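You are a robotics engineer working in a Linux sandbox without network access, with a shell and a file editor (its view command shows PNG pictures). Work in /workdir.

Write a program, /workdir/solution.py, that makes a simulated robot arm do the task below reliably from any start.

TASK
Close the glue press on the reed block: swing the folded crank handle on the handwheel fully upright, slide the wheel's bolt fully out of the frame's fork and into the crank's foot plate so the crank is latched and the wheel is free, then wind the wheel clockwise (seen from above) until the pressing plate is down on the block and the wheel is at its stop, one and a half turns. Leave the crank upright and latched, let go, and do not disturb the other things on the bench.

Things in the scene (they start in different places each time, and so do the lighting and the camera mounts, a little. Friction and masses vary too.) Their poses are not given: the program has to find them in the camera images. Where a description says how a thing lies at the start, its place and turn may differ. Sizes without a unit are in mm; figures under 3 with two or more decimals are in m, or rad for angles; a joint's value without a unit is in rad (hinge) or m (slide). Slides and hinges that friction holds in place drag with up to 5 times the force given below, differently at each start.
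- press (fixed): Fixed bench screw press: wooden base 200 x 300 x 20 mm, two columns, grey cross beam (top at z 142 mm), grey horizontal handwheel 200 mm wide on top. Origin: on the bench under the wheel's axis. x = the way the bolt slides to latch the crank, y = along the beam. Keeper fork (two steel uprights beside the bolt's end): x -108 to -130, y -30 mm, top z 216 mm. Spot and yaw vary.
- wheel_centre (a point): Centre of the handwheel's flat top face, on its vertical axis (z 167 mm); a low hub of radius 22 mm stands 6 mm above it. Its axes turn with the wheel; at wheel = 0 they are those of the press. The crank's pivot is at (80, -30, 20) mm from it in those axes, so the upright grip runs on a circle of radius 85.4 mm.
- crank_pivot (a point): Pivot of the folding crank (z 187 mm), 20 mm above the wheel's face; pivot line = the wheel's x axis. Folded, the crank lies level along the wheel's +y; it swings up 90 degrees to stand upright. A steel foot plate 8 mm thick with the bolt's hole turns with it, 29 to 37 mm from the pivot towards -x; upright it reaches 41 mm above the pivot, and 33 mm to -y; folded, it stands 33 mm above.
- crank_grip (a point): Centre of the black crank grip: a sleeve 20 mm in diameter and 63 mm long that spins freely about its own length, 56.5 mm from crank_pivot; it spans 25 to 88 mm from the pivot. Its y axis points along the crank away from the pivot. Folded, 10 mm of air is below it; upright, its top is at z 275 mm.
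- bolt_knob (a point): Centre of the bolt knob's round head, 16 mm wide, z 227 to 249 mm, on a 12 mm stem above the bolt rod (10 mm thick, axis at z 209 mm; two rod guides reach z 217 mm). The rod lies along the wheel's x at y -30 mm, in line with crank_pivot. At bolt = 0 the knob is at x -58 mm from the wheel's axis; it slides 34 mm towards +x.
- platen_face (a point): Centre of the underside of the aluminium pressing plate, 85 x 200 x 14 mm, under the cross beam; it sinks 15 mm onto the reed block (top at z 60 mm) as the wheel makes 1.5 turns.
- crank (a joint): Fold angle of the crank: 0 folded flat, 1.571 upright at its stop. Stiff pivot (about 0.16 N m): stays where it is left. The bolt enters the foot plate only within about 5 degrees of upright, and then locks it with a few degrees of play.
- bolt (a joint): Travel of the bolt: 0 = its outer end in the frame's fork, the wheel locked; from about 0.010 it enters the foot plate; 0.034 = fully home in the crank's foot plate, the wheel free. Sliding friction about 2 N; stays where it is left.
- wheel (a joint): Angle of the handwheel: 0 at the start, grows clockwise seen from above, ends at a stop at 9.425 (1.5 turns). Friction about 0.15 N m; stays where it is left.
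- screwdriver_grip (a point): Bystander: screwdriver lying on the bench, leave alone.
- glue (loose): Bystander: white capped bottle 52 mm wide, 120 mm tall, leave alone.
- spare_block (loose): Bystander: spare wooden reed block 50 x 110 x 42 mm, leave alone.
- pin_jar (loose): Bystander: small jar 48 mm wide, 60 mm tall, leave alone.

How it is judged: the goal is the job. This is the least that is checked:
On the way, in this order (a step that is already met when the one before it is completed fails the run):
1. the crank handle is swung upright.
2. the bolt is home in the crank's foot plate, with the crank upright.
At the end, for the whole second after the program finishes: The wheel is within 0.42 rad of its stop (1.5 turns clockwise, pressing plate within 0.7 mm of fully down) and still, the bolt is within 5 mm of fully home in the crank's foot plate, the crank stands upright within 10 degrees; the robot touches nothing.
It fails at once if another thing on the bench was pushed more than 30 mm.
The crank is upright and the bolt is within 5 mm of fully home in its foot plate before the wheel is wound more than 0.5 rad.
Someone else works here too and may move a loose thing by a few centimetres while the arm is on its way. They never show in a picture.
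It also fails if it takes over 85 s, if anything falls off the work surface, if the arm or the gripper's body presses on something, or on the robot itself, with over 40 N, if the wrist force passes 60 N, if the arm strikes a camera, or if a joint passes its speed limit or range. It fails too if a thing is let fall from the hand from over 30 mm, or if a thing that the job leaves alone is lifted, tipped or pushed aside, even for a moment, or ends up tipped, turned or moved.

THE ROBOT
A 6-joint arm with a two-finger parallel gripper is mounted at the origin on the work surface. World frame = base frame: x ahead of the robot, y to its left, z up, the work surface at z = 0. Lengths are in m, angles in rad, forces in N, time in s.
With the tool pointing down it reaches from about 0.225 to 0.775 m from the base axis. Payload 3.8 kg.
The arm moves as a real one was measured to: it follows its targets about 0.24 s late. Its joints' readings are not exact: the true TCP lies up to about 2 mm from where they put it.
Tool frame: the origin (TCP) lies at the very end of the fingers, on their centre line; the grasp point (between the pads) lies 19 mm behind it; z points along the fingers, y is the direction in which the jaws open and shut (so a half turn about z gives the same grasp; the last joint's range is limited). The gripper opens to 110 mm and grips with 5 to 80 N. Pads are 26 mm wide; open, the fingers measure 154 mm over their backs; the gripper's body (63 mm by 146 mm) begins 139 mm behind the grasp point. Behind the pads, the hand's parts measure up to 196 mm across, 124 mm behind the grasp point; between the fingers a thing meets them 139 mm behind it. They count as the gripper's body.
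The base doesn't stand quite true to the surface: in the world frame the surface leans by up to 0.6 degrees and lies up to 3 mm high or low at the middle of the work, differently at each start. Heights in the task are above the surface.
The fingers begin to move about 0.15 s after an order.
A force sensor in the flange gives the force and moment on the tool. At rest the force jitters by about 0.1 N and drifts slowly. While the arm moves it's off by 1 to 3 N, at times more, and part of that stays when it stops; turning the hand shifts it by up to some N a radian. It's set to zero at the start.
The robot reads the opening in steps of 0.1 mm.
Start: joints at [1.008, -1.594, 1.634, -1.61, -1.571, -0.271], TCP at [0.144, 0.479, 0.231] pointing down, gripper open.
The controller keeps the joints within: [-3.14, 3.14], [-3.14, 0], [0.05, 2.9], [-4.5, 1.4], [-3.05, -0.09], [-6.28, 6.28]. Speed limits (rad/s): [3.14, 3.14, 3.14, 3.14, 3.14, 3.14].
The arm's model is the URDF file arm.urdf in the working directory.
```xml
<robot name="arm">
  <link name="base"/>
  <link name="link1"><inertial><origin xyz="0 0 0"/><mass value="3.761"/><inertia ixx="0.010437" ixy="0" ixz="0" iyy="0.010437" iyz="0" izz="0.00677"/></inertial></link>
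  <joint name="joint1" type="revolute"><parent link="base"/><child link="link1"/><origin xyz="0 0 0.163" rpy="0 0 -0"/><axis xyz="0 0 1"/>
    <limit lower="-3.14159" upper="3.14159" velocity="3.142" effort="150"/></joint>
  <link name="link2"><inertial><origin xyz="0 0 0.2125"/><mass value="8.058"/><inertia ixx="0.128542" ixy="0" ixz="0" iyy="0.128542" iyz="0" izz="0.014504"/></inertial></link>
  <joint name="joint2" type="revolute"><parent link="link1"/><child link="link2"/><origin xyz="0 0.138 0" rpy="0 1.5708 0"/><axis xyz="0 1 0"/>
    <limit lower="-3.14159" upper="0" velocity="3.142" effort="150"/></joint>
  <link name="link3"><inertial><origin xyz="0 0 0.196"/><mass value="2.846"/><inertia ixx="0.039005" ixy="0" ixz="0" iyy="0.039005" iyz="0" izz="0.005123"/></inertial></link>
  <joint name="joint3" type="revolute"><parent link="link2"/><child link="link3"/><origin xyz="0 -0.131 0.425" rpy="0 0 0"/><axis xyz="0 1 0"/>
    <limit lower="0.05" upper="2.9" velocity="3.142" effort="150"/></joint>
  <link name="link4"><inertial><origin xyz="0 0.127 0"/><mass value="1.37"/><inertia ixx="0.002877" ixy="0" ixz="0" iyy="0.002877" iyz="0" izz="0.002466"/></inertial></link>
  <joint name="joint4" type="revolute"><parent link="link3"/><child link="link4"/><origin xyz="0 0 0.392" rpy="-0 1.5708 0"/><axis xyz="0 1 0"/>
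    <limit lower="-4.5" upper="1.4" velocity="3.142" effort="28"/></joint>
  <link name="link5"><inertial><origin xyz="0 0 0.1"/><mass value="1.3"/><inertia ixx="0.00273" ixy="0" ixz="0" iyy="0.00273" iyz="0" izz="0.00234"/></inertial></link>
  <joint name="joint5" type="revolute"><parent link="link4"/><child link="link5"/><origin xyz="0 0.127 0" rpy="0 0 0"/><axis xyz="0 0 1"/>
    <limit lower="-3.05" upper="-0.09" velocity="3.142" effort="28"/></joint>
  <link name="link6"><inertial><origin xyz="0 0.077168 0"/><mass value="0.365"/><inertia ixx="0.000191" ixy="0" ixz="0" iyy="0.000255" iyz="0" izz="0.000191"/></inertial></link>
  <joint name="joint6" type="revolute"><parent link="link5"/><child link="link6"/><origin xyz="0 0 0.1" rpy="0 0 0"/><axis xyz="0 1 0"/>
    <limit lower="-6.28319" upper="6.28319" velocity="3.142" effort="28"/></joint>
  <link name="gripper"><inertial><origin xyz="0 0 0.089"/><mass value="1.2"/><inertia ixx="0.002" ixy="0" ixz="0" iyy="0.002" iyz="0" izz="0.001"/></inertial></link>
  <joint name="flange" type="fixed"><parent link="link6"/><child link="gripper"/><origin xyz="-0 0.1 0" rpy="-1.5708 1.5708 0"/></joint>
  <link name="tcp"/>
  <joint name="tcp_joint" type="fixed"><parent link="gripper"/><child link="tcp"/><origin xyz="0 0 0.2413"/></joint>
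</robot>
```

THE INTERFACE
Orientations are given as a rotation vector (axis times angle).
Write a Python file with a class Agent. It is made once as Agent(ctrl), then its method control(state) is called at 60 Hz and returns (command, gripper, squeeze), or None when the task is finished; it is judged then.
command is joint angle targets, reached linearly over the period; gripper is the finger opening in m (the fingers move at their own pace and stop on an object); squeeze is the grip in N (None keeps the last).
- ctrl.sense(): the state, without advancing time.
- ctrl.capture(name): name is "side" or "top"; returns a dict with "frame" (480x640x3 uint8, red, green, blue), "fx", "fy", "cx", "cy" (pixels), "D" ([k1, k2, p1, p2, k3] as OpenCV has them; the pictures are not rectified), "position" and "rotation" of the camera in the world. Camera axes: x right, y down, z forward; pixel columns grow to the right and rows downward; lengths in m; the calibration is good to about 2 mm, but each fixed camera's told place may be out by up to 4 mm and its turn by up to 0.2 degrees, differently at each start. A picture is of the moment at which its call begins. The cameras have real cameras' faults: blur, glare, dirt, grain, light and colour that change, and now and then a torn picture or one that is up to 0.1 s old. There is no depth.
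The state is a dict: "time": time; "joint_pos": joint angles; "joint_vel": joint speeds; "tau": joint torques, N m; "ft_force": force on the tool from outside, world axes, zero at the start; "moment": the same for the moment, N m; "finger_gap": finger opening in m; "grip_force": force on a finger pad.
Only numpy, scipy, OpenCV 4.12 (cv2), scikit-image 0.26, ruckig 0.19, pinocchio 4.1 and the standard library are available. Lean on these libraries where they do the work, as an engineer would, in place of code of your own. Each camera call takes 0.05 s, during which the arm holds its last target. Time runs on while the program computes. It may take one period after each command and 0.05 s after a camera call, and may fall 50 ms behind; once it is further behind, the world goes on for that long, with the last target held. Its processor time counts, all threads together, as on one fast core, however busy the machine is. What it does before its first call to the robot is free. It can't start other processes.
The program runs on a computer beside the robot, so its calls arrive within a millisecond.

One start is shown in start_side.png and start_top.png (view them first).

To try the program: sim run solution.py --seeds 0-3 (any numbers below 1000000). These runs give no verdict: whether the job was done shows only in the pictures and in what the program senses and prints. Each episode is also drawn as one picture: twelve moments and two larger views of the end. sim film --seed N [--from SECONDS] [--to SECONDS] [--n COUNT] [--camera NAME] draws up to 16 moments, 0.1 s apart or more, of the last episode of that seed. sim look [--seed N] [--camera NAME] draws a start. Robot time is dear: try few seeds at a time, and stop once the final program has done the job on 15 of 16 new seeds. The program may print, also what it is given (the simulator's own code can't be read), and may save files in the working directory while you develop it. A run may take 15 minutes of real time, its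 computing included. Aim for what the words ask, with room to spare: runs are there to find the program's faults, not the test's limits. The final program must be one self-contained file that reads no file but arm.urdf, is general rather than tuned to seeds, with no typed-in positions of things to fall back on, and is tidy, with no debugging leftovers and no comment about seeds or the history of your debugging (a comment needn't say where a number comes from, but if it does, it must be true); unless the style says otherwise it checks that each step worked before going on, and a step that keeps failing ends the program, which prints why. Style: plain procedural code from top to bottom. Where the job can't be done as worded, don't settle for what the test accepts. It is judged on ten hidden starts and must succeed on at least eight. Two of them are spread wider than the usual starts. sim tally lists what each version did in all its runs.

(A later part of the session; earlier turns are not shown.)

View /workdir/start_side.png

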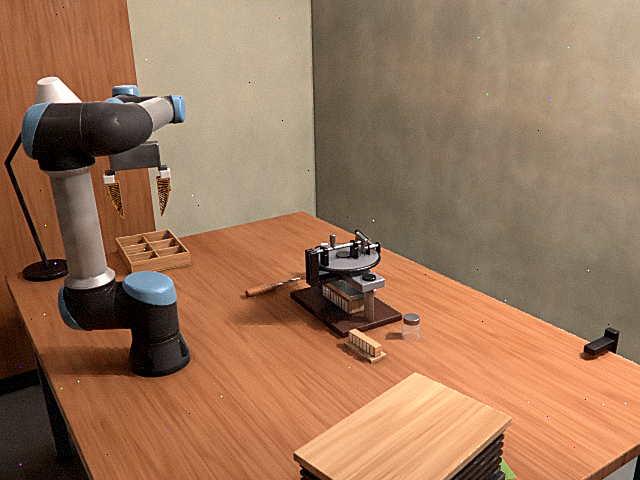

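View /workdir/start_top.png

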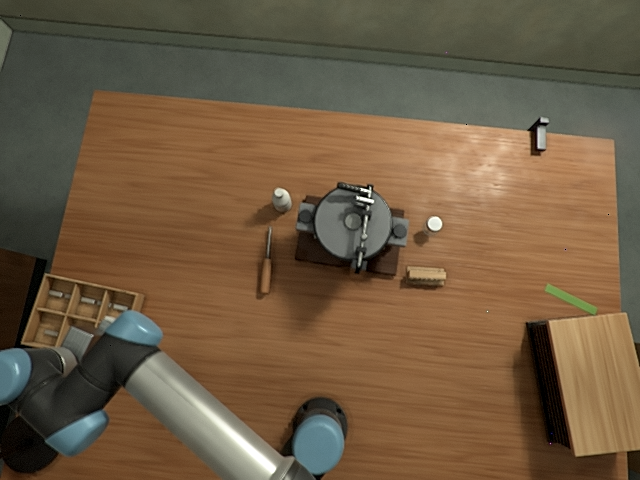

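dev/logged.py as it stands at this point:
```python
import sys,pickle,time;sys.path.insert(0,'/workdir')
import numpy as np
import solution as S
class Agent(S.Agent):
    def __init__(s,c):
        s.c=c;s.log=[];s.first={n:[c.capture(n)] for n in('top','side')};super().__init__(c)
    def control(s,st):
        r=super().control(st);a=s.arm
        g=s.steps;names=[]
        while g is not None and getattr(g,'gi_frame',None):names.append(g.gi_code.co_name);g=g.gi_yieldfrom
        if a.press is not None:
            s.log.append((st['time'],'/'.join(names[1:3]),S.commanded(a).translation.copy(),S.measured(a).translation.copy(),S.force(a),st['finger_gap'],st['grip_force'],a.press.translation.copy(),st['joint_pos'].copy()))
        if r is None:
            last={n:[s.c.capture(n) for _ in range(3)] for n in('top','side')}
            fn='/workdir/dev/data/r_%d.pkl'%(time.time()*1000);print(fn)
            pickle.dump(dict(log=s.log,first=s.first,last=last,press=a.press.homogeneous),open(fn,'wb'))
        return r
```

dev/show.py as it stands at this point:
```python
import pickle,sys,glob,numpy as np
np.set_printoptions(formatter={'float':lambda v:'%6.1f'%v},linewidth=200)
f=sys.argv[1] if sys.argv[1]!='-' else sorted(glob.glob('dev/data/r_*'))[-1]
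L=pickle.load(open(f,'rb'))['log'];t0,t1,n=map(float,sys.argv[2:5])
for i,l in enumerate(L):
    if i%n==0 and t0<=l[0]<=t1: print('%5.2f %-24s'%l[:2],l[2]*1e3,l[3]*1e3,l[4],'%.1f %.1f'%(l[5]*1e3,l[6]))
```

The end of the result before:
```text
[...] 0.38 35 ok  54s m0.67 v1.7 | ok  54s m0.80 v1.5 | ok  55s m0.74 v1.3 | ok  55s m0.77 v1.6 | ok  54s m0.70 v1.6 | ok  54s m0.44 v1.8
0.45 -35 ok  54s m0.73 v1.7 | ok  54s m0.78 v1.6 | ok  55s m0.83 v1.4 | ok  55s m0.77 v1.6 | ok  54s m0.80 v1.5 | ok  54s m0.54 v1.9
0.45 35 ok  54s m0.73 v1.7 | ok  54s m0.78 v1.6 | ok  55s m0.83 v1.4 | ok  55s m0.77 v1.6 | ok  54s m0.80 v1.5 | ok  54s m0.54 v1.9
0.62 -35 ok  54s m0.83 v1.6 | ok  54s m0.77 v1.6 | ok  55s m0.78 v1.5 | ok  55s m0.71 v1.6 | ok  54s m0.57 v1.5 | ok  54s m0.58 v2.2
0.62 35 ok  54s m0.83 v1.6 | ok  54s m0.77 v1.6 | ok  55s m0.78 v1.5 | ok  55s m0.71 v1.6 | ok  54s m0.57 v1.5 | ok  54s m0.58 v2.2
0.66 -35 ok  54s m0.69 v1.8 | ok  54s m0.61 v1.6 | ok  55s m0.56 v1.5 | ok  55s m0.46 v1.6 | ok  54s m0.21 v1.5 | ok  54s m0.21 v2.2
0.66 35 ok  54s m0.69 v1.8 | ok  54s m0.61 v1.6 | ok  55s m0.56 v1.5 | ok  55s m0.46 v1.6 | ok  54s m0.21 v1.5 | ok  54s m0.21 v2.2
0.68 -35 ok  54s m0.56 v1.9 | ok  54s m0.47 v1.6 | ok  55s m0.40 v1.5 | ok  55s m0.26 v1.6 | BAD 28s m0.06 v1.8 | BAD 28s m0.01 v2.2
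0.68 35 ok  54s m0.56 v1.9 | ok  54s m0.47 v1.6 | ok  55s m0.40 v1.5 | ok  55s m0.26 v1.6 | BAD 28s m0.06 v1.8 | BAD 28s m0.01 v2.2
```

```bash
cd /workdir; cat > dev/fault.py <<'E'
import sys;sys.path.insert(0,'/workdir/dev')
from logged import *
real=S.seat_crank;n=[0]
def seat(arm):
    n[0]+=1
    if n[0]>1: yield from real(arm)
S.seat_crank=seat
E
sim run dev/logged.py --seeds 1-3; sim run dev/fault.py --seeds 8
cat > dev/ends.py <<'E'
import sys,glob,pickle;sys.path.insert(0,'.')
import numpy as np,cv2,solution as S
rows=[]
for f in sorted(glob.glob('dev/data/r_*'))[-int(sys.argv[1]):]:
    d=pickle.load(open(f,'rb'));P=d['press'];c=d['first']['side'][0]
    u,v=map(int,S.project(c,P[:3,3]+[0,0,.14]));t=[]
    for im in(c['frame'],np.median([k['frame'] for k in d['last']['side']],0)):
        im=im[v-65:v+75,u-85:u+85,::-1].astype('f4');im=(255*(im/np.percentile(im,99)).clip(0,1)**.7).astype('u1')
        t.append(cv2.resize(im,None,fx=2.8,fy=2.8,interpolation=cv2.INTER_CUBIC))
    rows.append(cv2.hconcat(t))
    L=d['log'];print(f,{k:round(max(np.linalg.norm(l[4]) for l in L if l[1]==k),1) for k in dict.fromkeys(l[1] for l in L) if k.split('/')[-1] in('push','command','crank_round','ease_off','grasp')})
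cv2.imwrite('/tmp/z.png',cv2.vconcat([cv2.hconcat(rows[i:i+2]) for i in range(0,len(rows),2)]))
E
python dev/ends.py 4
```

View /tmp/z.png

```text
seed 1: ran (58.93 s, 0.27 s of it while the program computed)
  peaks (forces smoothed over 0.04 s; joint_speed as a share of its limit): {'wrist_N': 30.66, 'joint_speed': 0.44}
  printed:
    press seen at (0.487, 0.287), yaw 0.715, fit 0.53
    wheel face felt +1.0 mm off in z
    bolt knob felt -7.1 mm off
    crank grip felt +0.9 mm off
    crank pushed to 90.6 degrees, stop felt: True
    bolt pushed to 34.3 mm, stop felt: True
    wheel wound to 9.450 rad, stop felt: True
    done: crank upright and latched, wheel at its stop
    /workdir/dev/data/r_1799217527804.pkl
seed 2: ran (37.26 s, 0.34 s of it while the program computed)
  peaks (forces smoothed over 0.04 s; joint_speed as a share of its limit): {'wrist_N': 24.2, 'joint_speed': 0.46}
  printed:
    press seen at (0.603, -0.092), yaw -0.430, fit 0.70
    wheel face felt -0.0 mm off in z
    bolt knob felt -2.2 mm off
    crank grip felt -3.4 mm off
    crank pushed to 86.0 degrees, stop felt: True
    crank pushed to 84.0 degrees, stop felt: True
    crank pushed to 83.9 degrees, stop felt: True
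    giving up: the crank does not come to its upright stop
    /workdir/dev/data/r_1799217498779.pkl
seed 3: ran (25.11 s, 0.34 s of it while the program computed)
  peaks (forces smoothed over 0.04 s; joint_speed as a share of its limit): {'wrist_N': 11.42, 'joint_speed': 0.42}
  printed:
    press seen at (0.566, -0.086), yaw 0.302, fit 0.60
    wheel face felt -1.2 mm off in z
    bolt knob felt +1.2 mm off
    crank grip felt +3.2 mm off
    giving up: the crank grip is not between the fingers (gap 0.4 mm)
    /workdir/dev/data/r_1799217486644.pkl
seed 1 drawn, picture: /workdir/pics/film_17_1.png
seed 2 drawn, picture: /workdir/pics/film_17_2.png
seed 3 drawn, picture: /workdir/pics/film_17_3.png
3 run
seed 8: ran (52.77 s, 0.27 s of it while the program computed)
  peaks (forces smoothed over 0.04 s; joint_speed as a share of its limit): {'wrist_N': 32.8, 'joint_speed': 0.43}
  printed:
    press seen at (0.496, 0.134), yaw 0.193, fit 0.67
    wheel face felt +0.6 mm off in z
    bolt knob felt +0.2 mm off
    crank grip felt -0.0 mm off
    bolt pushed to 34.6 mm, stop felt: True
    wheel wound to 9.456 rad, stop felt: True
    done: crank upright and latched, wheel at its stop
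    /workdir/dev/data/r_1799217600472.pkl
seed 8 drawn, picture: /workdir/pics/film_18_8.png
1 run
dev/data/r_1799217486644.pkl {'feel_height/push': np.float64(2.6), 'raise_crank/grasp': np.float64(13.0), 'raise_crank/command': np.float64(12.2)}
dev/data/r_1799217498779.pkl {'feel_height/push': np.float64(3.1), 'raise_crank/grasp': np.float64(3.8), 'raise_crank/command': np.float64(11.4), 'seat_crank/grasp': np.float64(10.1), 'seat_crank/push': np.float64(20.6), 'seat_crank/ease_off': np.float64(25.1)}
dev/data/r_1799217527804.pkl {'feel_height/push': np.float64(2.2), 'raise_crank/grasp': np.float64(2.0), 'raise_crank/command': np.float64(11.2), 'seat_crank/grasp': np.float64(6.1), 'seat_crank/push': np.float64(21.4), 'seat_crank/ease_off': np.float64(25.6), 'slide_bolt/grasp': np.float64(2.4), 'slide_bolt/push': np.float64(19.8), 'slide_bolt/ease_off': np.float64(31.5), 'wind_wheel/grasp': np.float64(2.9), 'wind_wheel/crank_round': np.float64(19.7), 'wind_wheel/ease_off': np.float64(26.1), 'move/command': np.float64(2.4)}
dev/data/r_1799217600472.pkl {'feel_height/push': np.float64(2.2), 'raise_crank/grasp': np.float64(0.7), 'raise_crank/command': np.float64(5.2), 'slide_bolt/grasp': np.float64(7.2), 'slide_bolt/push': np.float64(21.1), 'slide_bolt/ease_off': np.float64(33.1), 'wind_wheel/grasp': np.float64(1.5), 'wind_wheel/crank_round': np.float64(20.0), 'wind_wheel/ease_off': np.float64(25.9), 'move/command': np.float64(1.9)}
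```

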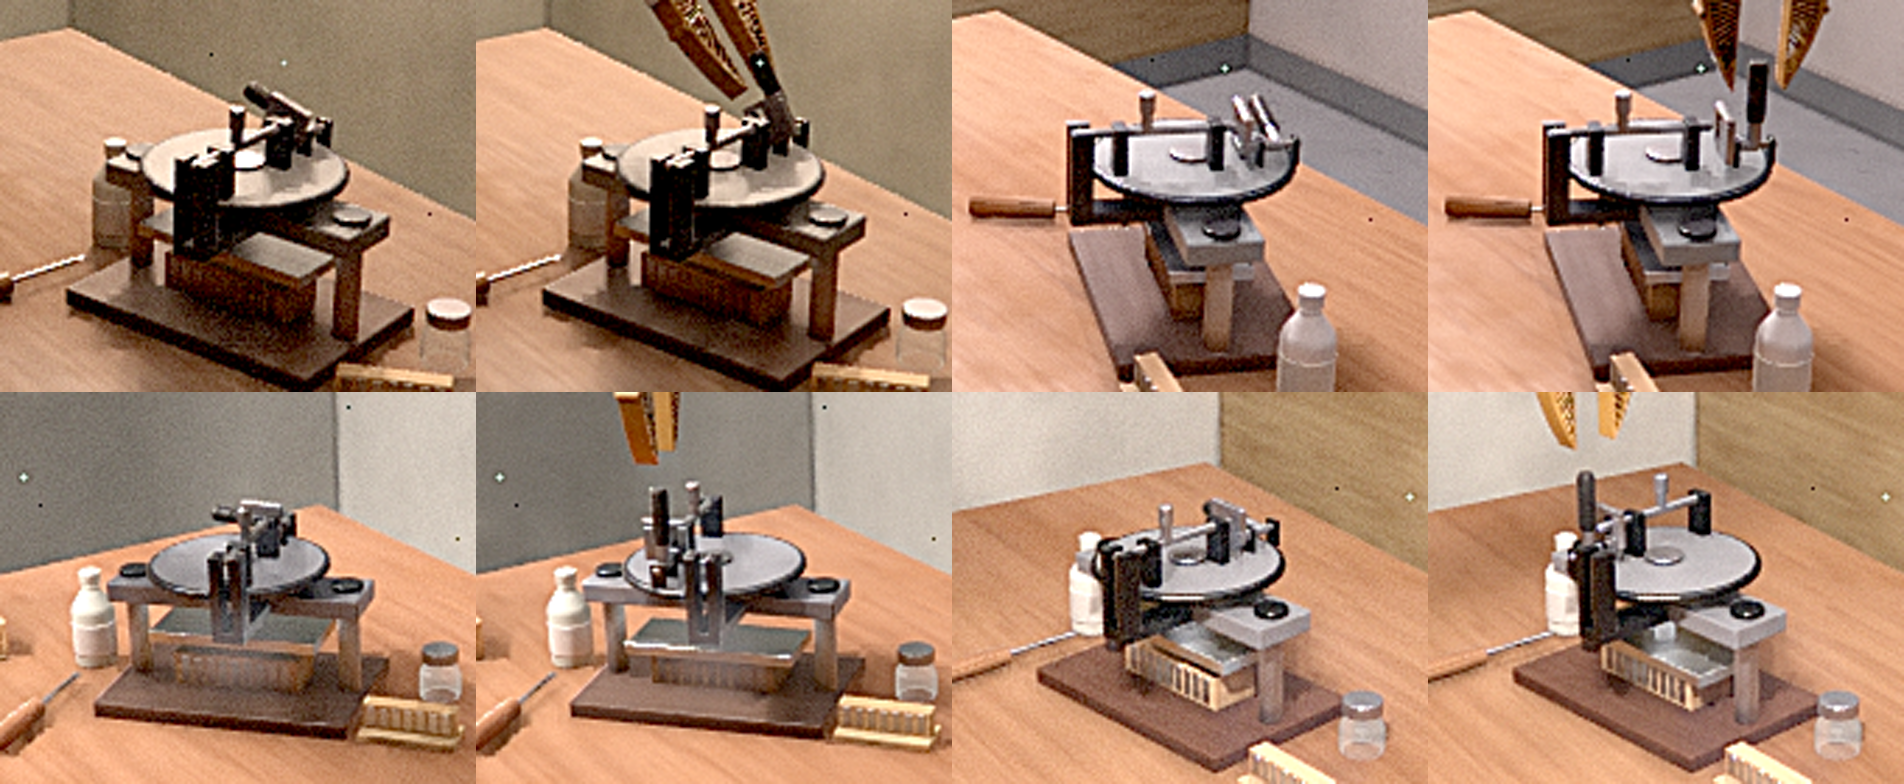

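```bash
cd /workdir; python dev/show.py dev/data/r_1799217486644.pkl 13.5 25 8; echo; python dev/show.py dev/data/r_1799217498779.pkl 9.5 33 10
```

```text
13.62 raise_crank/hop          [   5.7   -1.6  263.0] [ -25.3  -15.6  262.0] [  -0.7   -2.9   -0.9] 50.1 0.0
13.76 raise_crank/hop          [  22.4    5.9  263.0] [  -9.3   -8.7  261.8] [  -1.3   -2.5    1.8] 50.1 0.0
13.89 raise_crank/hop          [  39.1   13.3  263.0] [   7.4   -1.6  261.7] [  -1.2   -3.0    0.1] 50.1 0.0
14.03 raise_crank/hop          [  55.9   20.7  263.0] [  24.4    5.6  261.7] [  -1.7   -0.1    1.2] 50.1 0.0
14.16 raise_crank/hop          [  71.3   27.6  263.0] [  41.6   12.9  261.8] [  -0.7   -1.3    1.5] 50.1 0.0
14.29 raise_crank/hop          [  79.1   31.1  263.0] [  58.1   20.2  261.8] [   2.0   -1.2    0.6] 50.1 0.0
14.43 raise_crank/hop          [  80.0   31.4  263.0] [  70.4   26.3  262.1] [   1.6   -1.7    1.1] 50.1 0.0
14.56 raise_crank/hop          [  80.0   31.4  258.7] [  76.5   29.6  262.5] [   0.9   -2.6    0.5] 50.1 0.0
14.69 raise_crank/hop          [  80.0   31.4  240.9] [  78.9   30.8  260.9] [   0.8   -2.3    1.5] 50.1 0.0
14.82 raise_crank/hop          [  80.0   31.4  214.7] [  79.9   31.2  251.7] [   0.8   -2.4    2.6] 50.1 0.0
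14.96 raise_crank/hop          [  80.0   31.4  191.0] [  80.3   31.3  233.0] [   1.5   -1.5    1.5] 50.1 0.0
15.09 raise_crank/hop          [  80.0   31.4  180.3] [  80.5   31.3  210.5] [   0.9   -2.9    1.1] 50.1 0.0
15.22 raise_crank/feel_centre  [  80.0   31.4  179.5] [  80.3   31.4  193.0] [   0.4   -2.4    0.6] 50.1 0.0
15.36 raise_crank/feel_centre  [  80.0   31.4  179.5] [  80.1   31.4  184.3] [   1.3   -2.4    1.2] 50.1 0.0
15.49 raise_crank/feel_centre  [  80.0   31.4  179.5] [  80.0   31.4  181.1] [   1.2   -2.7    0.9] 50.1 0.0
15.62 raise_crank/feel_centre  [  80.0   31.4  179.5] [  80.0   31.4  180.0] [   1.6   -2.6    1.5] 50.1 0.0
15.76 raise_crank/feel_centre  [  80.0   31.4  179.5] [  80.0   31.4  179.6] [   1.6   -2.8    1.3] 50.1 0.0
15.89 raise_crank/feel_centre  [  80.0   31.4  179.5] [  80.0   31.4  179.5] [   0.1   -0.3    0.2] 50.1 0.0
16.02 raise_crank/feel_centre  [  80.0   31.4  179.5] [  80.0   31.4  179.5] [  -0.5   -0.1    0.0] 45.2 0.0
16.16 raise_crank/feel_centre  [  80.0   31.4  179.5] [  80.6   31.6  179.7] [   8.8   -1.5   -1.6] 21.8 4.7
16.29 raise_crank/feel_centre  [  80.0   31.4  179.5] [  80.7   31.6  179.6] [   9.5   -1.7   -1.3] 21.6 5.0
16.43 raise_crank/feel_centre  [  80.6   31.4  179.5] [  80.7   31.6  179.6] [   9.3   -1.8   -1.6] 21.6 5.0
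16.56 raise_crank/feel_centre  [  81.3   31.4  179.5] [  80.9   31.6  179.6] [   9.2   -1.6   -1.4] 21.1 5.0
16.69 raise_crank/feel_centre  [  82.1   31.4  179.5] [  81.4   31.6  179.6] [   9.2   -1.8   -1.7] 20.0 5.0
16.82 raise_crank/feel_centre  [  82.8   31.4  179.5] [  82.1   31.6  179.6] [   8.1   -1.5   -1.7] 19.0 5.0
16.96 raise_crank/feel_centre  [  83.3   31.4  179.5] [  82.6   31.5  179.6] [   4.9   -0.5   -0.3] 18.6 5.0
17.09 raise_crank/feel_centre  [  83.5   31.4  179.5] [  83.0   31.5  179.5] [   1.5    0.7    0.4] 18.5 5.0
17.23 raise_crank/feel_centre  [  83.5   31.4  179.5] [  83.3   31.5  179.5] [  -0.9    1.2    0.8] 18.5 5.0
17.36 raise_crank/feel_centre  [  83.4   31.4  179.5] [  83.4   31.5  179.5] [  -2.1    1.6    1.1] 18.5 5.0
17.49 raise_crank/feel_centre  [  83.2   31.4  179.5] [  83.4   31.5  179.5] [  -1.9    1.8    1.2] 18.5 5.0
17.62 raise_crank/feel_centre  [  83.1   31.4  179.5] [  83.3   31.5  179.5] [  -1.7    1.0    0.7] 18.5 5.0
17.76 raise_crank/feel_centre  [  83.0   31.4  179.5] [  83.2   31.4  179.5] [  -0.2    1.0    0.7] 18.5 5.0
17.89 raise_crank/move         [  80.0   31.4  179.5] [  80.0   31.4  179.5] [  -0.0    0.4    0.7] 18.5 5.0
18.02 raise_crank/wait         [  80.0   31.4  179.5] [  80.0   31.4  179.5] [   0.3    0.5    0.5] 18.5 5.0
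18.16 raise_crank/wait         [  80.0   31.4  179.5] [  80.0   31.4  179.5] [  -0.4    0.6    1.0] 18.5 5.0
18.29 raise_crank/grasp        [  80.0   31.4  179.5] [  80.0   31.4  179.5] [  -0.1    1.2    0.8] 16.4 39.9
18.43 raise_crank/grasp        [  80.0   31.4  179.5] [  80.0   31.4  179.5] [  -0.5    0.8    1.0] 16.4 39.9
18.56 raise_crank/grasp        [  80.0   31.4  179.5] [  80.0   31.5  179.5] [  -0.4    1.0    0.7] 16.4 39.9
18.69 raise_crank/grasp        [  80.0   31.4  179.5] [  80.0   31.5  179.5] [  -0.3    1.0    0.7] 16.4 39.9
18.82 raise_crank/command      [  80.0   31.5  179.6] [  80.0   31.4  179.5] [  -0.3    0.8    0.7] 16.4 39.9
18.96 raise_crank/command      [  80.0   31.6  181.0] [  80.0   31.5  179.5] [  -0.2    0.8    0.1] 16.4 39.9
19.09 raise_crank/command      [  80.0   31.8  184.1] [  79.9   31.8  179.7] [   0.3    0.3   -4.9] 16.4 39.9
19.23 raise_crank/command      [  80.0   31.9  188.7] [  79.8   32.3  180.6] [  -0.1    2.2   -8.3] 16.4 40.0
19.36 raise_crank/command      [  80.0   31.5  193.7] [  79.9   32.4  183.6] [  -0.4    2.4   -7.5] 16.4 40.0
19.49 raise_crank/command      [  80.0   30.8  198.6] [  79.9   32.1  187.7] [   0.7    3.0   -7.6] 16.4 40.0
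19.62 raise_crank/command      [  80.0   29.7  203.4] [  79.9   31.7  192.3] [  -0.2    5.5   -6.4] 16.4 40.0
19.76 raise_crank/command      [  80.0   28.2  208.1] [  79.9   31.1  197.1] [  -1.0    6.6   -4.6] 16.4 40.1
19.89 raise_crank/command      [  80.0   26.3  212.7] [  79.8   30.1  202.0] [  -3.1    8.5   -3.4] 16.4 40.1
20.02 raise_crank/command      [  80.0   24.2  216.9] [  79.7   28.8  206.8] [  -4.8   10.1   -1.9] 16.4 40.1
20.16 raise_crank/command      [  80.0   22.5  219.9] [  79.6   27.0  211.5] [  -5.8   10.1   -1.9] 16.4 40.2
20.29 raise_crank/command      [  80.0   21.5  221.4] [  79.5   25.1  215.6] [  -6.1    9.9   -2.2] 16.4 40.1
20.43 raise_crank/command      [  80.0   21.3  221.6] [  79.4   23.6  218.5] [  -6.5    8.3   -2.4] 16.4 40.1
20.56 raise_crank/wait         [  80.0   21.3  221.6] [  79.4   22.8  220.0] [  -5.6    7.6   -3.3] 16.4 40.1
20.69 raise_crank/wait         [  80.0   21.3  221.6] [  79.3   22.5  220.6] [  -5.9    6.7   -4.5] 16.4 40.0
20.82 raise_crank/wait         [  80.0   21.3  221.6] [  79.3   22.4  220.8] [  -5.8    6.9   -5.1] 16.4 40.0
20.96 raise_crank/release      [  80.0   21.3  221.6] [  79.4   22.4  220.8] [  -5.7    6.6   -4.9] 16.4 40.0
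21.09 raise_crank/release      [  80.0   21.3  221.6] [  80.0   21.4  221.5] [  -0.9   -0.8   -1.7] 40.1 0.0
21.23 raise_crank/release      [  80.0   21.3  221.6] [  80.0   21.3  221.6] [  -0.6    0.2   -1.1] 49.4 0.0
21.36 raise_crank/move         [  80.0   21.3  221.6] [  80.0   21.3  221.6] [  -0.5   -0.0   -1.5] 49.9 0.0
21.49 raise_crank/move         [  80.0   20.5  221.9] [  80.0   21.2  221.6] [  -0.2   -0.4   -1.2] 50.1 0.0
21.62 raise_crank/move         [  80.0   18.9  222.5] [  79.9   20.3  221.4] [  -0.5   -1.2   -0.9] 50.1 0.0
21.76 raise_crank/move         [  80.0   17.0  223.2] [  79.6   18.9  220.3] [   0.4   -0.9   -0.3] 50.1 0.0
21.89 raise_crank/move         [  80.0   15.4  223.8] [  79.6   16.8  218.8] [   0.3   -0.5   -0.7] 50.1 0.0
22.02 raise_crank/move         [  80.0   14.8  224.1] [  79.9   14.8  218.5] [  -0.4    0.7   -1.3] 50.1 0.0
22.16 raise_crank/wait         [  80.0   14.8  224.1] [  80.1   14.5  220.2] [  -0.3    0.5   -2.0] 50.1 0.0
22.29 raise_crank/wait         [  80.0   14.8  224.1] [  80.1   14.7  222.2] [  -0.6    0.6    0.2] 50.1 0.0
22.43 raise_crank/grasp        [  80.0   14.8  224.1] [  80.1   14.8  223.4] [  -0.6    0.4   -0.3] 50.1 0.0
22.56 raise_crank/grasp        [  80.0   14.8  224.1] [  80.0   14.8  223.8] [  -0.3    0.0   -0.1] 50.1 0.0
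22.69 raise_crank/grasp        [  80.0   14.8  224.1] [  80.0   14.8  224.0] [  -3.8    1.0    0.3] 12.4 4.1
22.82 raise_crank/grasp        [  80.0   14.8  224.1] [  80.0   16.0  222.7] [  -0.4    9.2   -5.3] 0.9 5.7
22.96 wait                     [  80.1   16.0  222.7] [  80.1   16.0  222.7] [  -0.3    9.1   -5.1] 0.4 5.6
23.09 wait                     [  80.1   16.0  222.7] [  80.1   16.3  222.5] [   0.1    4.3   -2.8] 5.3 2.1
23.23 wait                     [  80.1   16.0  222.7] [  80.1   15.8  223.0] [   0.1    0.3   -0.1] 44.0 0.0
23.36 wait                     [  80.1   16.0  222.7] [  80.1   15.9  222.8] [   0.2    0.1   -0.2] 49.6 0.0
23.49 wait                     [  80.1   16.0  222.7] [  80.1   16.0  222.7] [  -0.2    0.2   -0.0] 49.9 0.0

 9.53 feel_knob/hop            [ -58.0  -30.0  249.5] [ -56.4  -27.4  262.5] [   0.0   -0.9   -0.3] 50.1 0.0
 9.69 feel_knob/hop            [ -58.0  -30.0  229.7] [ -57.4  -29.3  254.0] [   0.9   -0.3    0.0] 50.1 0.0
 9.86 feel_knob/feel_centre    [ -58.0  -30.0  226.0] [ -57.8  -29.8  238.5] [   0.5    0.1   -1.3] 50.1 0.0
10.03 feel_knob/feel_centre    [ -58.0  -30.0  226.0] [ -58.0  -30.0  229.7] [  -0.5    0.6    0.1] 50.1 0.0
10.19 feel_knob/feel_centre    [ -58.0  -30.0  226.0] [ -58.0  -30.0  227.0] [   0.1   -0.4   -0.5] 50.1 0.0
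10.36 feel_knob/feel_centre    [ -58.0  -30.0  226.0] [ -58.0  -30.0  226.2] [   0.6   -0.2   -0.3] 50.1 0.0
10.53 feel_knob/feel_centre    [ -58.0  -30.0  226.0] [ -58.0  -30.0  226.1] [  -0.1   -0.0   -0.5] 50.1 0.0
10.69 feel_knob/feel_centre    [ -58.0  -30.0  226.0] [ -58.0  -30.0  226.0] [   0.2    0.0    0.4] 40.9 0.0
10.86 feel_knob/feel_centre    [ -58.0  -30.0  226.0] [ -58.0  -31.3  226.0] [  -1.5   -9.4    0.5] 14.7 5.0
11.03 feel_knob/feel_centre    [ -58.0  -30.3  226.0] [ -58.0  -31.3  226.0] [  -1.2   -9.3    0.5] 14.7 5.0
11.19 feel_knob/feel_centre    [ -58.0  -31.2  226.0] [ -58.0  -31.4  226.0] [  -1.0   -8.5    0.4] 14.5 5.0
11.36 feel_knob/feel_centre    [ -58.0  -31.9  226.0] [ -58.0  -31.7  226.0] [  -1.0   -5.7    0.2] 14.3 5.0
11.53 feel_knob/feel_centre    [ -58.0  -32.2  226.0] [ -58.0  -31.9  226.0] [  -0.8   -2.2    0.1] 14.2 5.0
11.69 feel_knob/feel_centre    [ -58.0  -32.3  226.0] [ -58.0  -32.1  226.0] [  -0.5   -0.7    0.2] 14.1 5.0
11.86 feel_knob/release        [ -58.0  -30.2  226.0] [ -58.0  -30.0  226.0] [  -0.3    0.5    0.2] 14.1 5.0
12.03 feel_knob/release        [ -58.0  -30.2  226.0] [ -58.0  -30.1  226.0] [   0.0    0.0    0.1] 33.9 0.0
12.19 feel_knob/release        [ -58.0  -30.2  226.0] [ -58.0  -30.2  226.0] [  -0.3    0.2    0.1] 49.5 0.0
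12.36 raise_crank/hop          [ -58.0  -30.2  229.1] [ -58.0  -30.2  226.0] [  -0.2    0.2   -0.1] 49.9 0.0
12.53 raise_crank/hop          [ -58.0  -30.2  248.5] [ -58.1  -30.2  228.6] [   0.6   -0.5   -1.1] 50.1 0.0
12.69 raise_crank/hop          [ -58.0  -30.2  262.4] [ -57.9  -30.2  241.3] [   0.2   -0.5    0.3] 50.1 0.0
12.86 raise_crank/hop          [ -57.5  -29.9  263.0] [ -57.7  -30.2  255.2] [  -0.4    0.8    0.5] 50.1 0.0
13.03 raise_crank/hop          [ -47.0  -24.7  263.0] [ -57.2  -29.8  260.9] [  -0.8   -0.1    0.5] 50.1 0.0
13.19 raise_crank/hop          [ -25.3  -14.0  263.0] [ -50.2  -26.4  262.6] [  -0.1   -1.0   -0.8] 50.1 0.0
13.36 raise_crank/hop          [  -2.8   -2.9  263.0] [ -33.7  -18.4  263.2] [  -1.2    0.3   -1.0] 50.1 0.0
13.53 raise_crank/hop          [  19.7    8.2  263.0] [ -12.9   -8.2  263.5] [  -1.3    0.8   -0.4] 50.1 0.0
13.69 raise_crank/hop          [  42.2   19.3  263.0] [   9.2    2.6  263.5] [  -1.8   -0.8   -0.1] 50.1 0.0
13.86 raise_crank/hop          [  64.6   30.4  263.0] [  31.7   13.7  263.6] [  -2.3   -1.7   -1.8] 50.1 0.0
14.03 raise_crank/hop          [  78.4   37.2  263.0] [  53.8   24.7  263.6] [  -3.2   -2.0   -0.1] 50.1 0.0
14.19 raise_crank/hop          [  80.0   38.0  263.0] [  70.4   33.0  263.2] [  -3.2   -1.9    1.0] 50.1 0.0
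14.36 raise_crank/hop          [  80.0   38.0  253.7] [  77.3   36.6  262.8] [  -2.9   -2.4    0.4] 50.1 0.0
14.53 raise_crank/hop          [  80.0   38.0  224.7] [  79.5   37.6  256.4] [  -4.1   -2.6    0.3] 50.1 0.0
14.69 raise_crank/hop          [  80.0   38.0  192.8] [  80.4   38.0  235.8] [  -2.7   -1.9    1.4] 50.1 0.0
14.86 raise_crank/hop          [  80.0   38.0  177.7] [  80.6   38.0  207.6] [  -3.4   -1.6   -0.5] 50.1 0.0
15.03 raise_crank/feel_centre  [  80.0   38.0  177.0] [  80.2   38.0  187.3] [  -3.7   -3.0   -0.6] 50.1 0.0
15.19 raise_crank/feel_centre  [  80.0   38.0  177.0] [  80.1   38.0  179.9] [  -3.5   -1.9   -0.3] 50.1 0.0
15.36 raise_crank/feel_centre  [  80.0   38.0  177.0] [  80.0   38.0  177.7] [  -3.4   -1.8    0.4] 50.1 0.0
15.53 raise_crank/feel_centre  [  80.0   38.0  177.0] [  80.0   38.0  177.2] [  -3.1   -2.0    0.5] 50.1 0.0
15.69 raise_crank/feel_centre  [  80.0   38.0  177.0] [  80.0   38.0  177.0] [   0.1    0.2   -0.0] 50.1 0.0
15.86 raise_crank/feel_centre  [  80.0   38.0  177.0] [  79.5   38.0  176.9] [ -12.0   -1.7   -0.4] 23.1 4.9
16.02 raise_crank/feel_centre  [  80.0   38.0  177.0] [  78.8   38.0  176.5] [ -10.0   -1.1    0.2] 21.9 5.0
16.19 raise_crank/feel_centre  [  79.3   38.0  177.0] [  78.8   38.1  176.5] [  -9.8   -0.7    0.2] 21.9 5.0
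16.36 raise_crank/feel_centre  [  78.3   38.0  177.0] [  78.4   38.0  176.5] [  -9.8   -0.9    0.0] 21.0 5.0
16.52 raise_crank/feel_centre  [  77.4   38.0  177.0] [  77.7   38.0  176.5] [  -8.2   -1.0   -0.5] 19.8 5.0
16.69 raise_crank/feel_centre  [  76.8   38.0  177.0] [  77.2   38.0  176.6] [  -4.2   -0.8   -1.7] 19.5 5.0
16.86 raise_crank/feel_centre  [  76.5   38.0  177.0] [  76.8   38.0  176.7] [  -1.3   -0.5   -2.5] 19.4 5.0
17.02 raise_crank/feel_centre  [  76.5   38.0  177.0] [  76.6   38.0  176.7] [   0.6    0.0   -3.0] 19.4 5.0
17.19 raise_crank/wait         [  80.0   38.0  177.0] [  80.0   38.0  176.7] [   1.2    0.1   -3.0] 19.4 5.0
17.36 raise_crank/wait         [  80.0   38.0  177.0] [  80.0   38.0  176.7] [   1.0    0.1   -2.7] 19.4 5.0
17.52 raise_crank/grasp        [  80.0   38.0  177.0] [  79.9   38.1  176.7] [   1.0    0.3   -3.5] 17.8 39.9
17.69 raise_crank/grasp        [  80.0   38.0  177.0] [  79.9   38.1  176.7] [   1.1    0.2   -3.2] 17.8 39.9
17.86 raise_crank/grasp        [  80.0   38.0  177.0] [  79.9   38.1  176.7] [   1.1    0.4   -3.3] 17.8 39.9
18.02 raise_crank/command      [  80.0   38.1  177.4] [  79.9   38.1  176.7] [   1.1    0.4   -3.2] 17.8 39.9
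18.19 raise_crank/command      [  80.0   38.4  180.2] [  79.9   38.1  176.9] [   2.8    0.2   -6.1] 17.8 39.8
18.36 raise_crank/command      [  80.0   38.7  185.9] [  79.8   38.5  178.3] [   3.7    0.9   -8.7] 17.8 39.9
18.52 raise_crank/command      [  80.0   38.5  192.8] [  79.7   38.8  182.4] [   3.7    3.3  -10.3] 17.8 39.9
18.69 raise_crank/command      [  80.0   37.6  199.6] [  79.5   38.9  188.3] [   5.0    3.5   -6.8] 17.8 39.9
18.86 raise_crank/command      [  80.0   36.0  206.3] [  79.4   38.5  194.8] [   4.7    5.1   -7.3] 17.8 39.9
19.02 raise_crank/command      [  80.0   33.7  212.7] [  79.4   37.3  201.5] [   4.3    4.4   -7.6] 17.8 39.9
19.19 raise_crank/command      [  80.0   30.9  218.8] [  79.3   35.5  208.1] [   4.9    4.5   -5.8] 17.8 39.9
19.36 raise_crank/command      [  80.0   28.7  222.7] [  79.2   33.0  214.4] [   4.2    5.0   -6.3] 17.8 39.9
19.52 raise_crank/command      [  80.0   27.9  224.0] [  79.4   30.6  219.4] [   2.8    4.8   -5.6] 17.8 39.9
19.69 raise_crank/wait         [  80.0   27.9  224.1] [  79.5   29.0  222.1] [   0.8    4.3   -6.5] 17.8 39.9
19.86 raise_crank/wait         [  80.0   27.9  224.1] [  79.5   28.5  223.0] [  -0.0    4.1   -7.2] 17.8 39.9
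20.02 raise_crank/release      [  80.0   27.9  224.1] [  79.5   28.3  223.3] [  -0.1    4.5   -7.1] 17.8 39.9
20.19 raise_crank/release      [  80.0   27.9  224.1] [  79.6   28.2  223.4] [   0.3   -0.5   -1.2] 22.7 0.0
20.36 raise_crank/release      [  80.0   27.9  224.1] [  80.0   27.9  224.0] [  -0.1   -0.9   -0.6] 49.0 0.0
20.52 raise_crank/move         [  80.0   27.8  224.0] [  80.0   27.9  224.1] [  -0.0   -0.7   -1.1] 49.9 0.0
20.69 raise_crank/move         [  80.0   26.7  223.6] [  80.0   27.7  223.8] [   0.2   -0.8   -1.8] 50.1 0.0
20.86 raise_crank/move         [  80.0   24.5  222.8] [  79.2   27.0  222.3] [   0.3   -2.7   -1.3] 50.1 0.0
21.02 raise_crank/move         [  80.0   22.3  222.0] [  77.5   26.1  219.3] [  -0.1    0.4    1.0] 50.1 0.0
21.19 raise_crank/move         [  80.0   21.3  221.6] [  77.2   24.1  217.5] [  -0.8   -0.1    0.1] 50.1 0.0
21.36 raise_crank/wait         [  80.0   21.3  221.6] [  78.4   22.8  219.2] [  -0.5    0.6    0.2] 50.1 0.0
21.52 raise_crank/wait         [  80.0   21.3  221.6] [  79.5   21.9  220.8] [   0.0    0.1   -0.6] 50.1 0.0
21.69 raise_crank/grasp        [  80.0   21.3  221.6] [  79.9   21.5  221.4] [   0.0   -0.2   -0.3] 50.1 0.0
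21.86 raise_crank/grasp        [  80.0   21.3  221.6] [  79.8   21.4  221.5] [  -1.8   -0.2    0.9] 17.6 40.0
22.02 raise_crank/grasp        [  80.0   21.3  221.6] [  79.8   21.4  221.5] [  -1.8   -0.8   -0.2] 17.6 40.0
22.19 raise_crank/command      [  80.0   21.1  221.9] [  79.8   21.4  221.5] [  -1.9   -0.6   -0.6] 17.6 40.0
22.36 raise_crank/command      [  80.0   19.6  224.0] [  79.7   21.3  221.7] [  -0.9    0.6   -2.6] 17.6 40.0
22.52 raise_crank/command      [  80.0   16.4  228.0] [  79.6   21.0  222.5] [   1.2    5.3   -6.8] 17.6 40.0
22.69 raise_crank/command      [  80.0   12.1  232.4] [  79.5   18.7  225.4] [   1.2    6.4   -5.1] 17.6 40.0
22.86 raise_crank/command      [  80.0    7.3  236.4] [  79.4   15.1  229.4] [   0.1    7.3   -2.4] 17.6 40.0
23.02 raise_crank/command      [  80.0    2.2  239.9] [  79.3   10.8  233.5] [   0.0    6.7    0.2] 17.6 40.0
23.19 raise_crank/command      [  80.0   -3.2  242.8] [  79.2    6.0  237.3] [   0.7    7.2    1.0] 17.6 40.0
23.36 raise_crank/command      [  80.0   -8.7  245.1] [  79.1    0.8  240.7] [  -0.5    8.0    2.5] 17.6 40.0
23.52 raise_crank/command      [  80.0  -12.6  246.4] [  79.0   -4.6  243.5] [  -2.5    6.5    3.8] 17.6 40.0
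23.69 raise_crank/command      [  80.0  -13.9  246.8] [  79.2   -9.2  245.4] [  -3.7    6.0    3.8] 17.6 40.0
23.86 raise_crank/wait         [  80.0  -14.0  246.8] [  79.3  -11.9  246.3] [  -5.2    6.0    2.0] 17.6 40.0
24.02 raise_crank/wait         [  80.0  -14.0  246.8] [  79.3  -12.7  246.6] [  -6.6    6.1    0.2] 17.6 40.0
24.19 raise_crank/release      [  80.0  -14.0  246.8] [  79.3  -13.0  246.7] [  -5.9    6.3    0.1] 17.6 40.0
24.36 raise_crank/release      [  80.0  -14.0  246.8] [  79.4  -13.2  246.7] [   0.2   -0.1   -0.2] 22.4 0.0
24.52 raise_crank/release      [  80.0  -14.0  246.8] [  80.0  -14.0  246.8] [   0.1   -1.0   -0.5] 49.0 0.0
24.69 seat_crank/move          [  80.0  -14.0  246.8] [  80.0  -14.0  246.8] [   0.3   -0.8   -0.1] 49.9 0.0
24.86 seat_crank/move          [  80.0  -15.1  246.4] [  80.0  -14.2  246.5] [   0.1   -1.5   -0.5] 50.1 0.0
25.02 seat_crank/move          [  80.0  -17.4  245.5] [  79.2  -14.9  245.1] [  -0.3   -1.0   -1.7] 50.1 0.0
25.19 seat_crank/move          [  80.0  -19.6  244.7] [  77.4  -15.7  242.1] [   0.9   -0.6   -0.8] 50.1 0.0
25.36 seat_crank/move          [  80.0  -20.5  244.3] [  76.9  -17.6  240.3] [  -0.7   -0.9   -0.3] 50.1 0.0
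25.52 seat_crank/zero_force    [  80.0  -20.5  244.3] [  78.3  -19.0  241.9] [  -0.1    0.3    0.3] 50.1 0.0
25.69 seat_crank/zero_force    [  80.0  -20.5  244.3] [  79.4  -19.9  243.5] [   0.2   -0.2    0.1] 50.1 0.0
25.86 seat_crank/zero_force    [  80.0  -20.5  244.3] [  79.8  -20.3  244.1] [   0.4   -0.2   -0.8] 50.1 0.0
26.02 seat_crank/zero_force    [  80.0  -20.5  244.3] [  80.0  -20.5  244.3] [   0.3   -0.1   -0.5] 50.1 0.0
26.19 seat_crank/grasp         [  80.0  -20.5  244.3] [  80.0  -20.5  244.3] [   0.3   -0.1    0.1] 50.1 0.0
26.36 seat_crank/grasp         [  80.0  -20.5  244.3] [  79.6  -20.5  244.2] [  -5.0    1.8    4.3] 17.7 40.0
26.52 seat_crank/grasp         [  80.0  -20.5  244.3] [  79.5  -20.4  244.3] [  -4.8    0.3    1.6] 17.7 40.0
26.69 seat_crank/push          [  80.0  -20.7  244.4] [  79.5  -20.4  244.3] [  -4.8    0.3    1.8] 17.7 40.0
26.86 seat_crank/push          [  80.0  -21.7  244.5] [  79.5  -20.5  244.3] [  -5.0    0.5    1.7] 17.7 40.0
27.02 seat_crank/push          [  80.0  -22.9  244.7] [  79.5  -20.7  244.4] [  -4.8    3.6    1.0] 17.7 40.0
27.19 seat_crank/push          [  80.0  -24.2  244.8] [  79.4  -21.3  244.6] [  -4.5    6.5    1.1] 17.7 40.0
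27.36 seat_crank/push          [  80.0  -25.4  244.9] [  79.4  -22.5  244.8] [  -5.5    7.1    1.4] 17.7 40.0
27.52 seat_crank/push          [  80.0  -26.7  245.0] [  79.4  -23.2  244.9] [  -4.9   10.6    2.0] 17.7 40.0
27.69 seat_crank/push          [  80.0  -27.9  245.1] [  79.3  -23.6  245.1] [  -5.0   16.2    2.3] 17.7 40.0
27.86 seat_crank/ease_off      [  80.0  -28.9  245.1] [  79.2  -24.0  245.2] [  -4.9   21.0    2.2] 17.7 40.0
28.02 seat_crank/ease_off      [  79.3  -24.5  245.2] [  79.2  -24.3  245.4] [  -4.2   23.8    2.5] 17.7 40.0
28.19 seat_crank/ease_off      [  79.2  -24.0  245.2] [  79.0  -23.5  245.4] [  -2.4   13.7    1.3] 17.7 40.0
28.36 seat_crank/ease_off      [  79.2  -24.0  245.2] [  79.2  -24.2  245.3] [  -0.2   -0.3    0.2] 37.2 0.0
28.52 seat_crank/ease_off      [  79.2  -24.0  245.2] [  79.3  -24.1  245.2] [   0.0   -0.1    0.3] 49.6 0.0
28.69 seat_crank/move          [  79.4  -23.3  245.1] [  79.2  -24.0  245.2] [   0.2   -0.0    0.1] 49.9 0.0
28.86 seat_crank/move          [  79.9  -20.8  244.4] [  79.4  -23.8  245.0] [   0.0   -0.3    0.2] 50.1 0.0
29.02 seat_crank/zero_force    [  80.0  -20.5  244.3] [  79.6  -21.9  244.4] [  -0.1    0.1   -0.2] 50.1 0.0
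29.19 seat_crank/zero_force    [  80.0  -20.5  244.3] [  79.8  -20.7  244.3] [   0.1   -0.5    0.5] 50.1 0.0
29.36 seat_crank/zero_force    [  80.0  -20.5  244.3] [  79.9  -20.6  244.3] [  -0.2   -0.1    0.1] 50.1 0.0
29.52 seat_crank/zero_force    [  80.0  -20.5  244.3] [  80.0  -20.5  244.3] [  -0.4   -0.4    0.2] 50.1 0.0
29.69 seat_crank/grasp         [  80.0  -20.5  244.3] [  80.0  -20.5  244.3] [  -0.1   -0.1   -0.2] 50.1 0.0
29.86 seat_crank/grasp         [  80.0  -20.5  244.3] [  80.0  -20.5  244.3] [   0.0   -0.3   -0.3] 24.1 0.0
30.02 seat_crank/grasp         [  80.0  -20.5  244.3] [  79.5  -20.4  244.3] [  -4.9   -0.0    1.0] 17.5 40.0
30.19 seat_crank/push          [  80.0  -20.6  244.3] [  79.5  -20.4  244.3] [  -5.0    0.1    1.2] 17.5 40.0
30.36 seat_crank/push          [  80.0  -21.4  244.5] [  79.5  -20.5  244.3] [  -4.8    0.4    1.3] 17.5 40.0
30.52 seat_crank/push          [  80.0  -22.7  244.6] [  79.5  -20.6  244.4] [  -4.9    3.6    0.9] 17.5 40.0
30.69 seat_crank/push          [  80.0  -23.9  244.8] [  79.4  -21.1  244.6] [  -5.3    7.3    1.6] 17.5 40.0
30.86 seat_crank/push          [  80.0  -25.2  244.9] [  79.3  -21.4  244.8] [  -4.9   12.7    2.0] 17.6 40.0
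31.02 seat_crank/push          [  80.0  -26.4  245.0] [  79.3  -21.8  244.9] [  -4.6   17.5    1.8] 17.6 40.0
31.19 seat_crank/ease_off      [  79.8  -25.7  245.0] [  79.2  -22.2  245.1] [  -4.7   22.6    2.3] 17.6 40.0
31.36 seat_crank/ease_off      [  79.2  -22.0  245.1] [  79.1  -22.0  245.2] [  -3.3   20.1    1.6] 17.6 40.0
31.52 seat_crank/ease_off      [  79.2  -22.0  245.1] [  79.0  -21.2  245.2] [  -1.9   11.3    0.7] 17.6 40.0
31.69 seat_crank/ease_off      [  79.2  -22.0  245.1] [  79.3  -22.2  245.1] [   0.0    0.3   -0.0] 46.9 0.0
31.86 seat_crank/move          [  79.2  -22.0  245.1] [  79.3  -22.1  245.1] [   0.1    0.5   -0.1] 49.9 0.0
32.02 seat_crank/move          [  79.7  -21.1  244.6] [  79.3  -22.1  245.0] [  -0.2    0.2   -0.1] 50.1 0.0
32.19 seat_crank/move          [  80.0  -20.5  244.3] [  79.5  -21.6  244.6] [   0.5    0.9   -0.6] 50.1 0.0
32.36 seat_crank/zero_force    [  80.0  -20.5  244.3] [  79.8  -20.7  244.3] [   0.3    0.7    0.1] 50.1 0.0
32.52 seat_crank/zero_force    [  80.0  -20.5  244.3] [  79.9  -20.5  244.3] [  -0.2    0.2    0.2] 50.1 0.0
32.69 seat_crank/zero_force    [  80.0  -20.5  244.3] [  80.0  -20.5  244.3] [   0.1   -0.1   -0.3] 50.1 0.0
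32.86 seat_crank/grasp         [  80.0  -20.5  244.3] [  80.0  -20.5  244.3] [  -0.0   -0.1    0.1] 50.1 0.0
```

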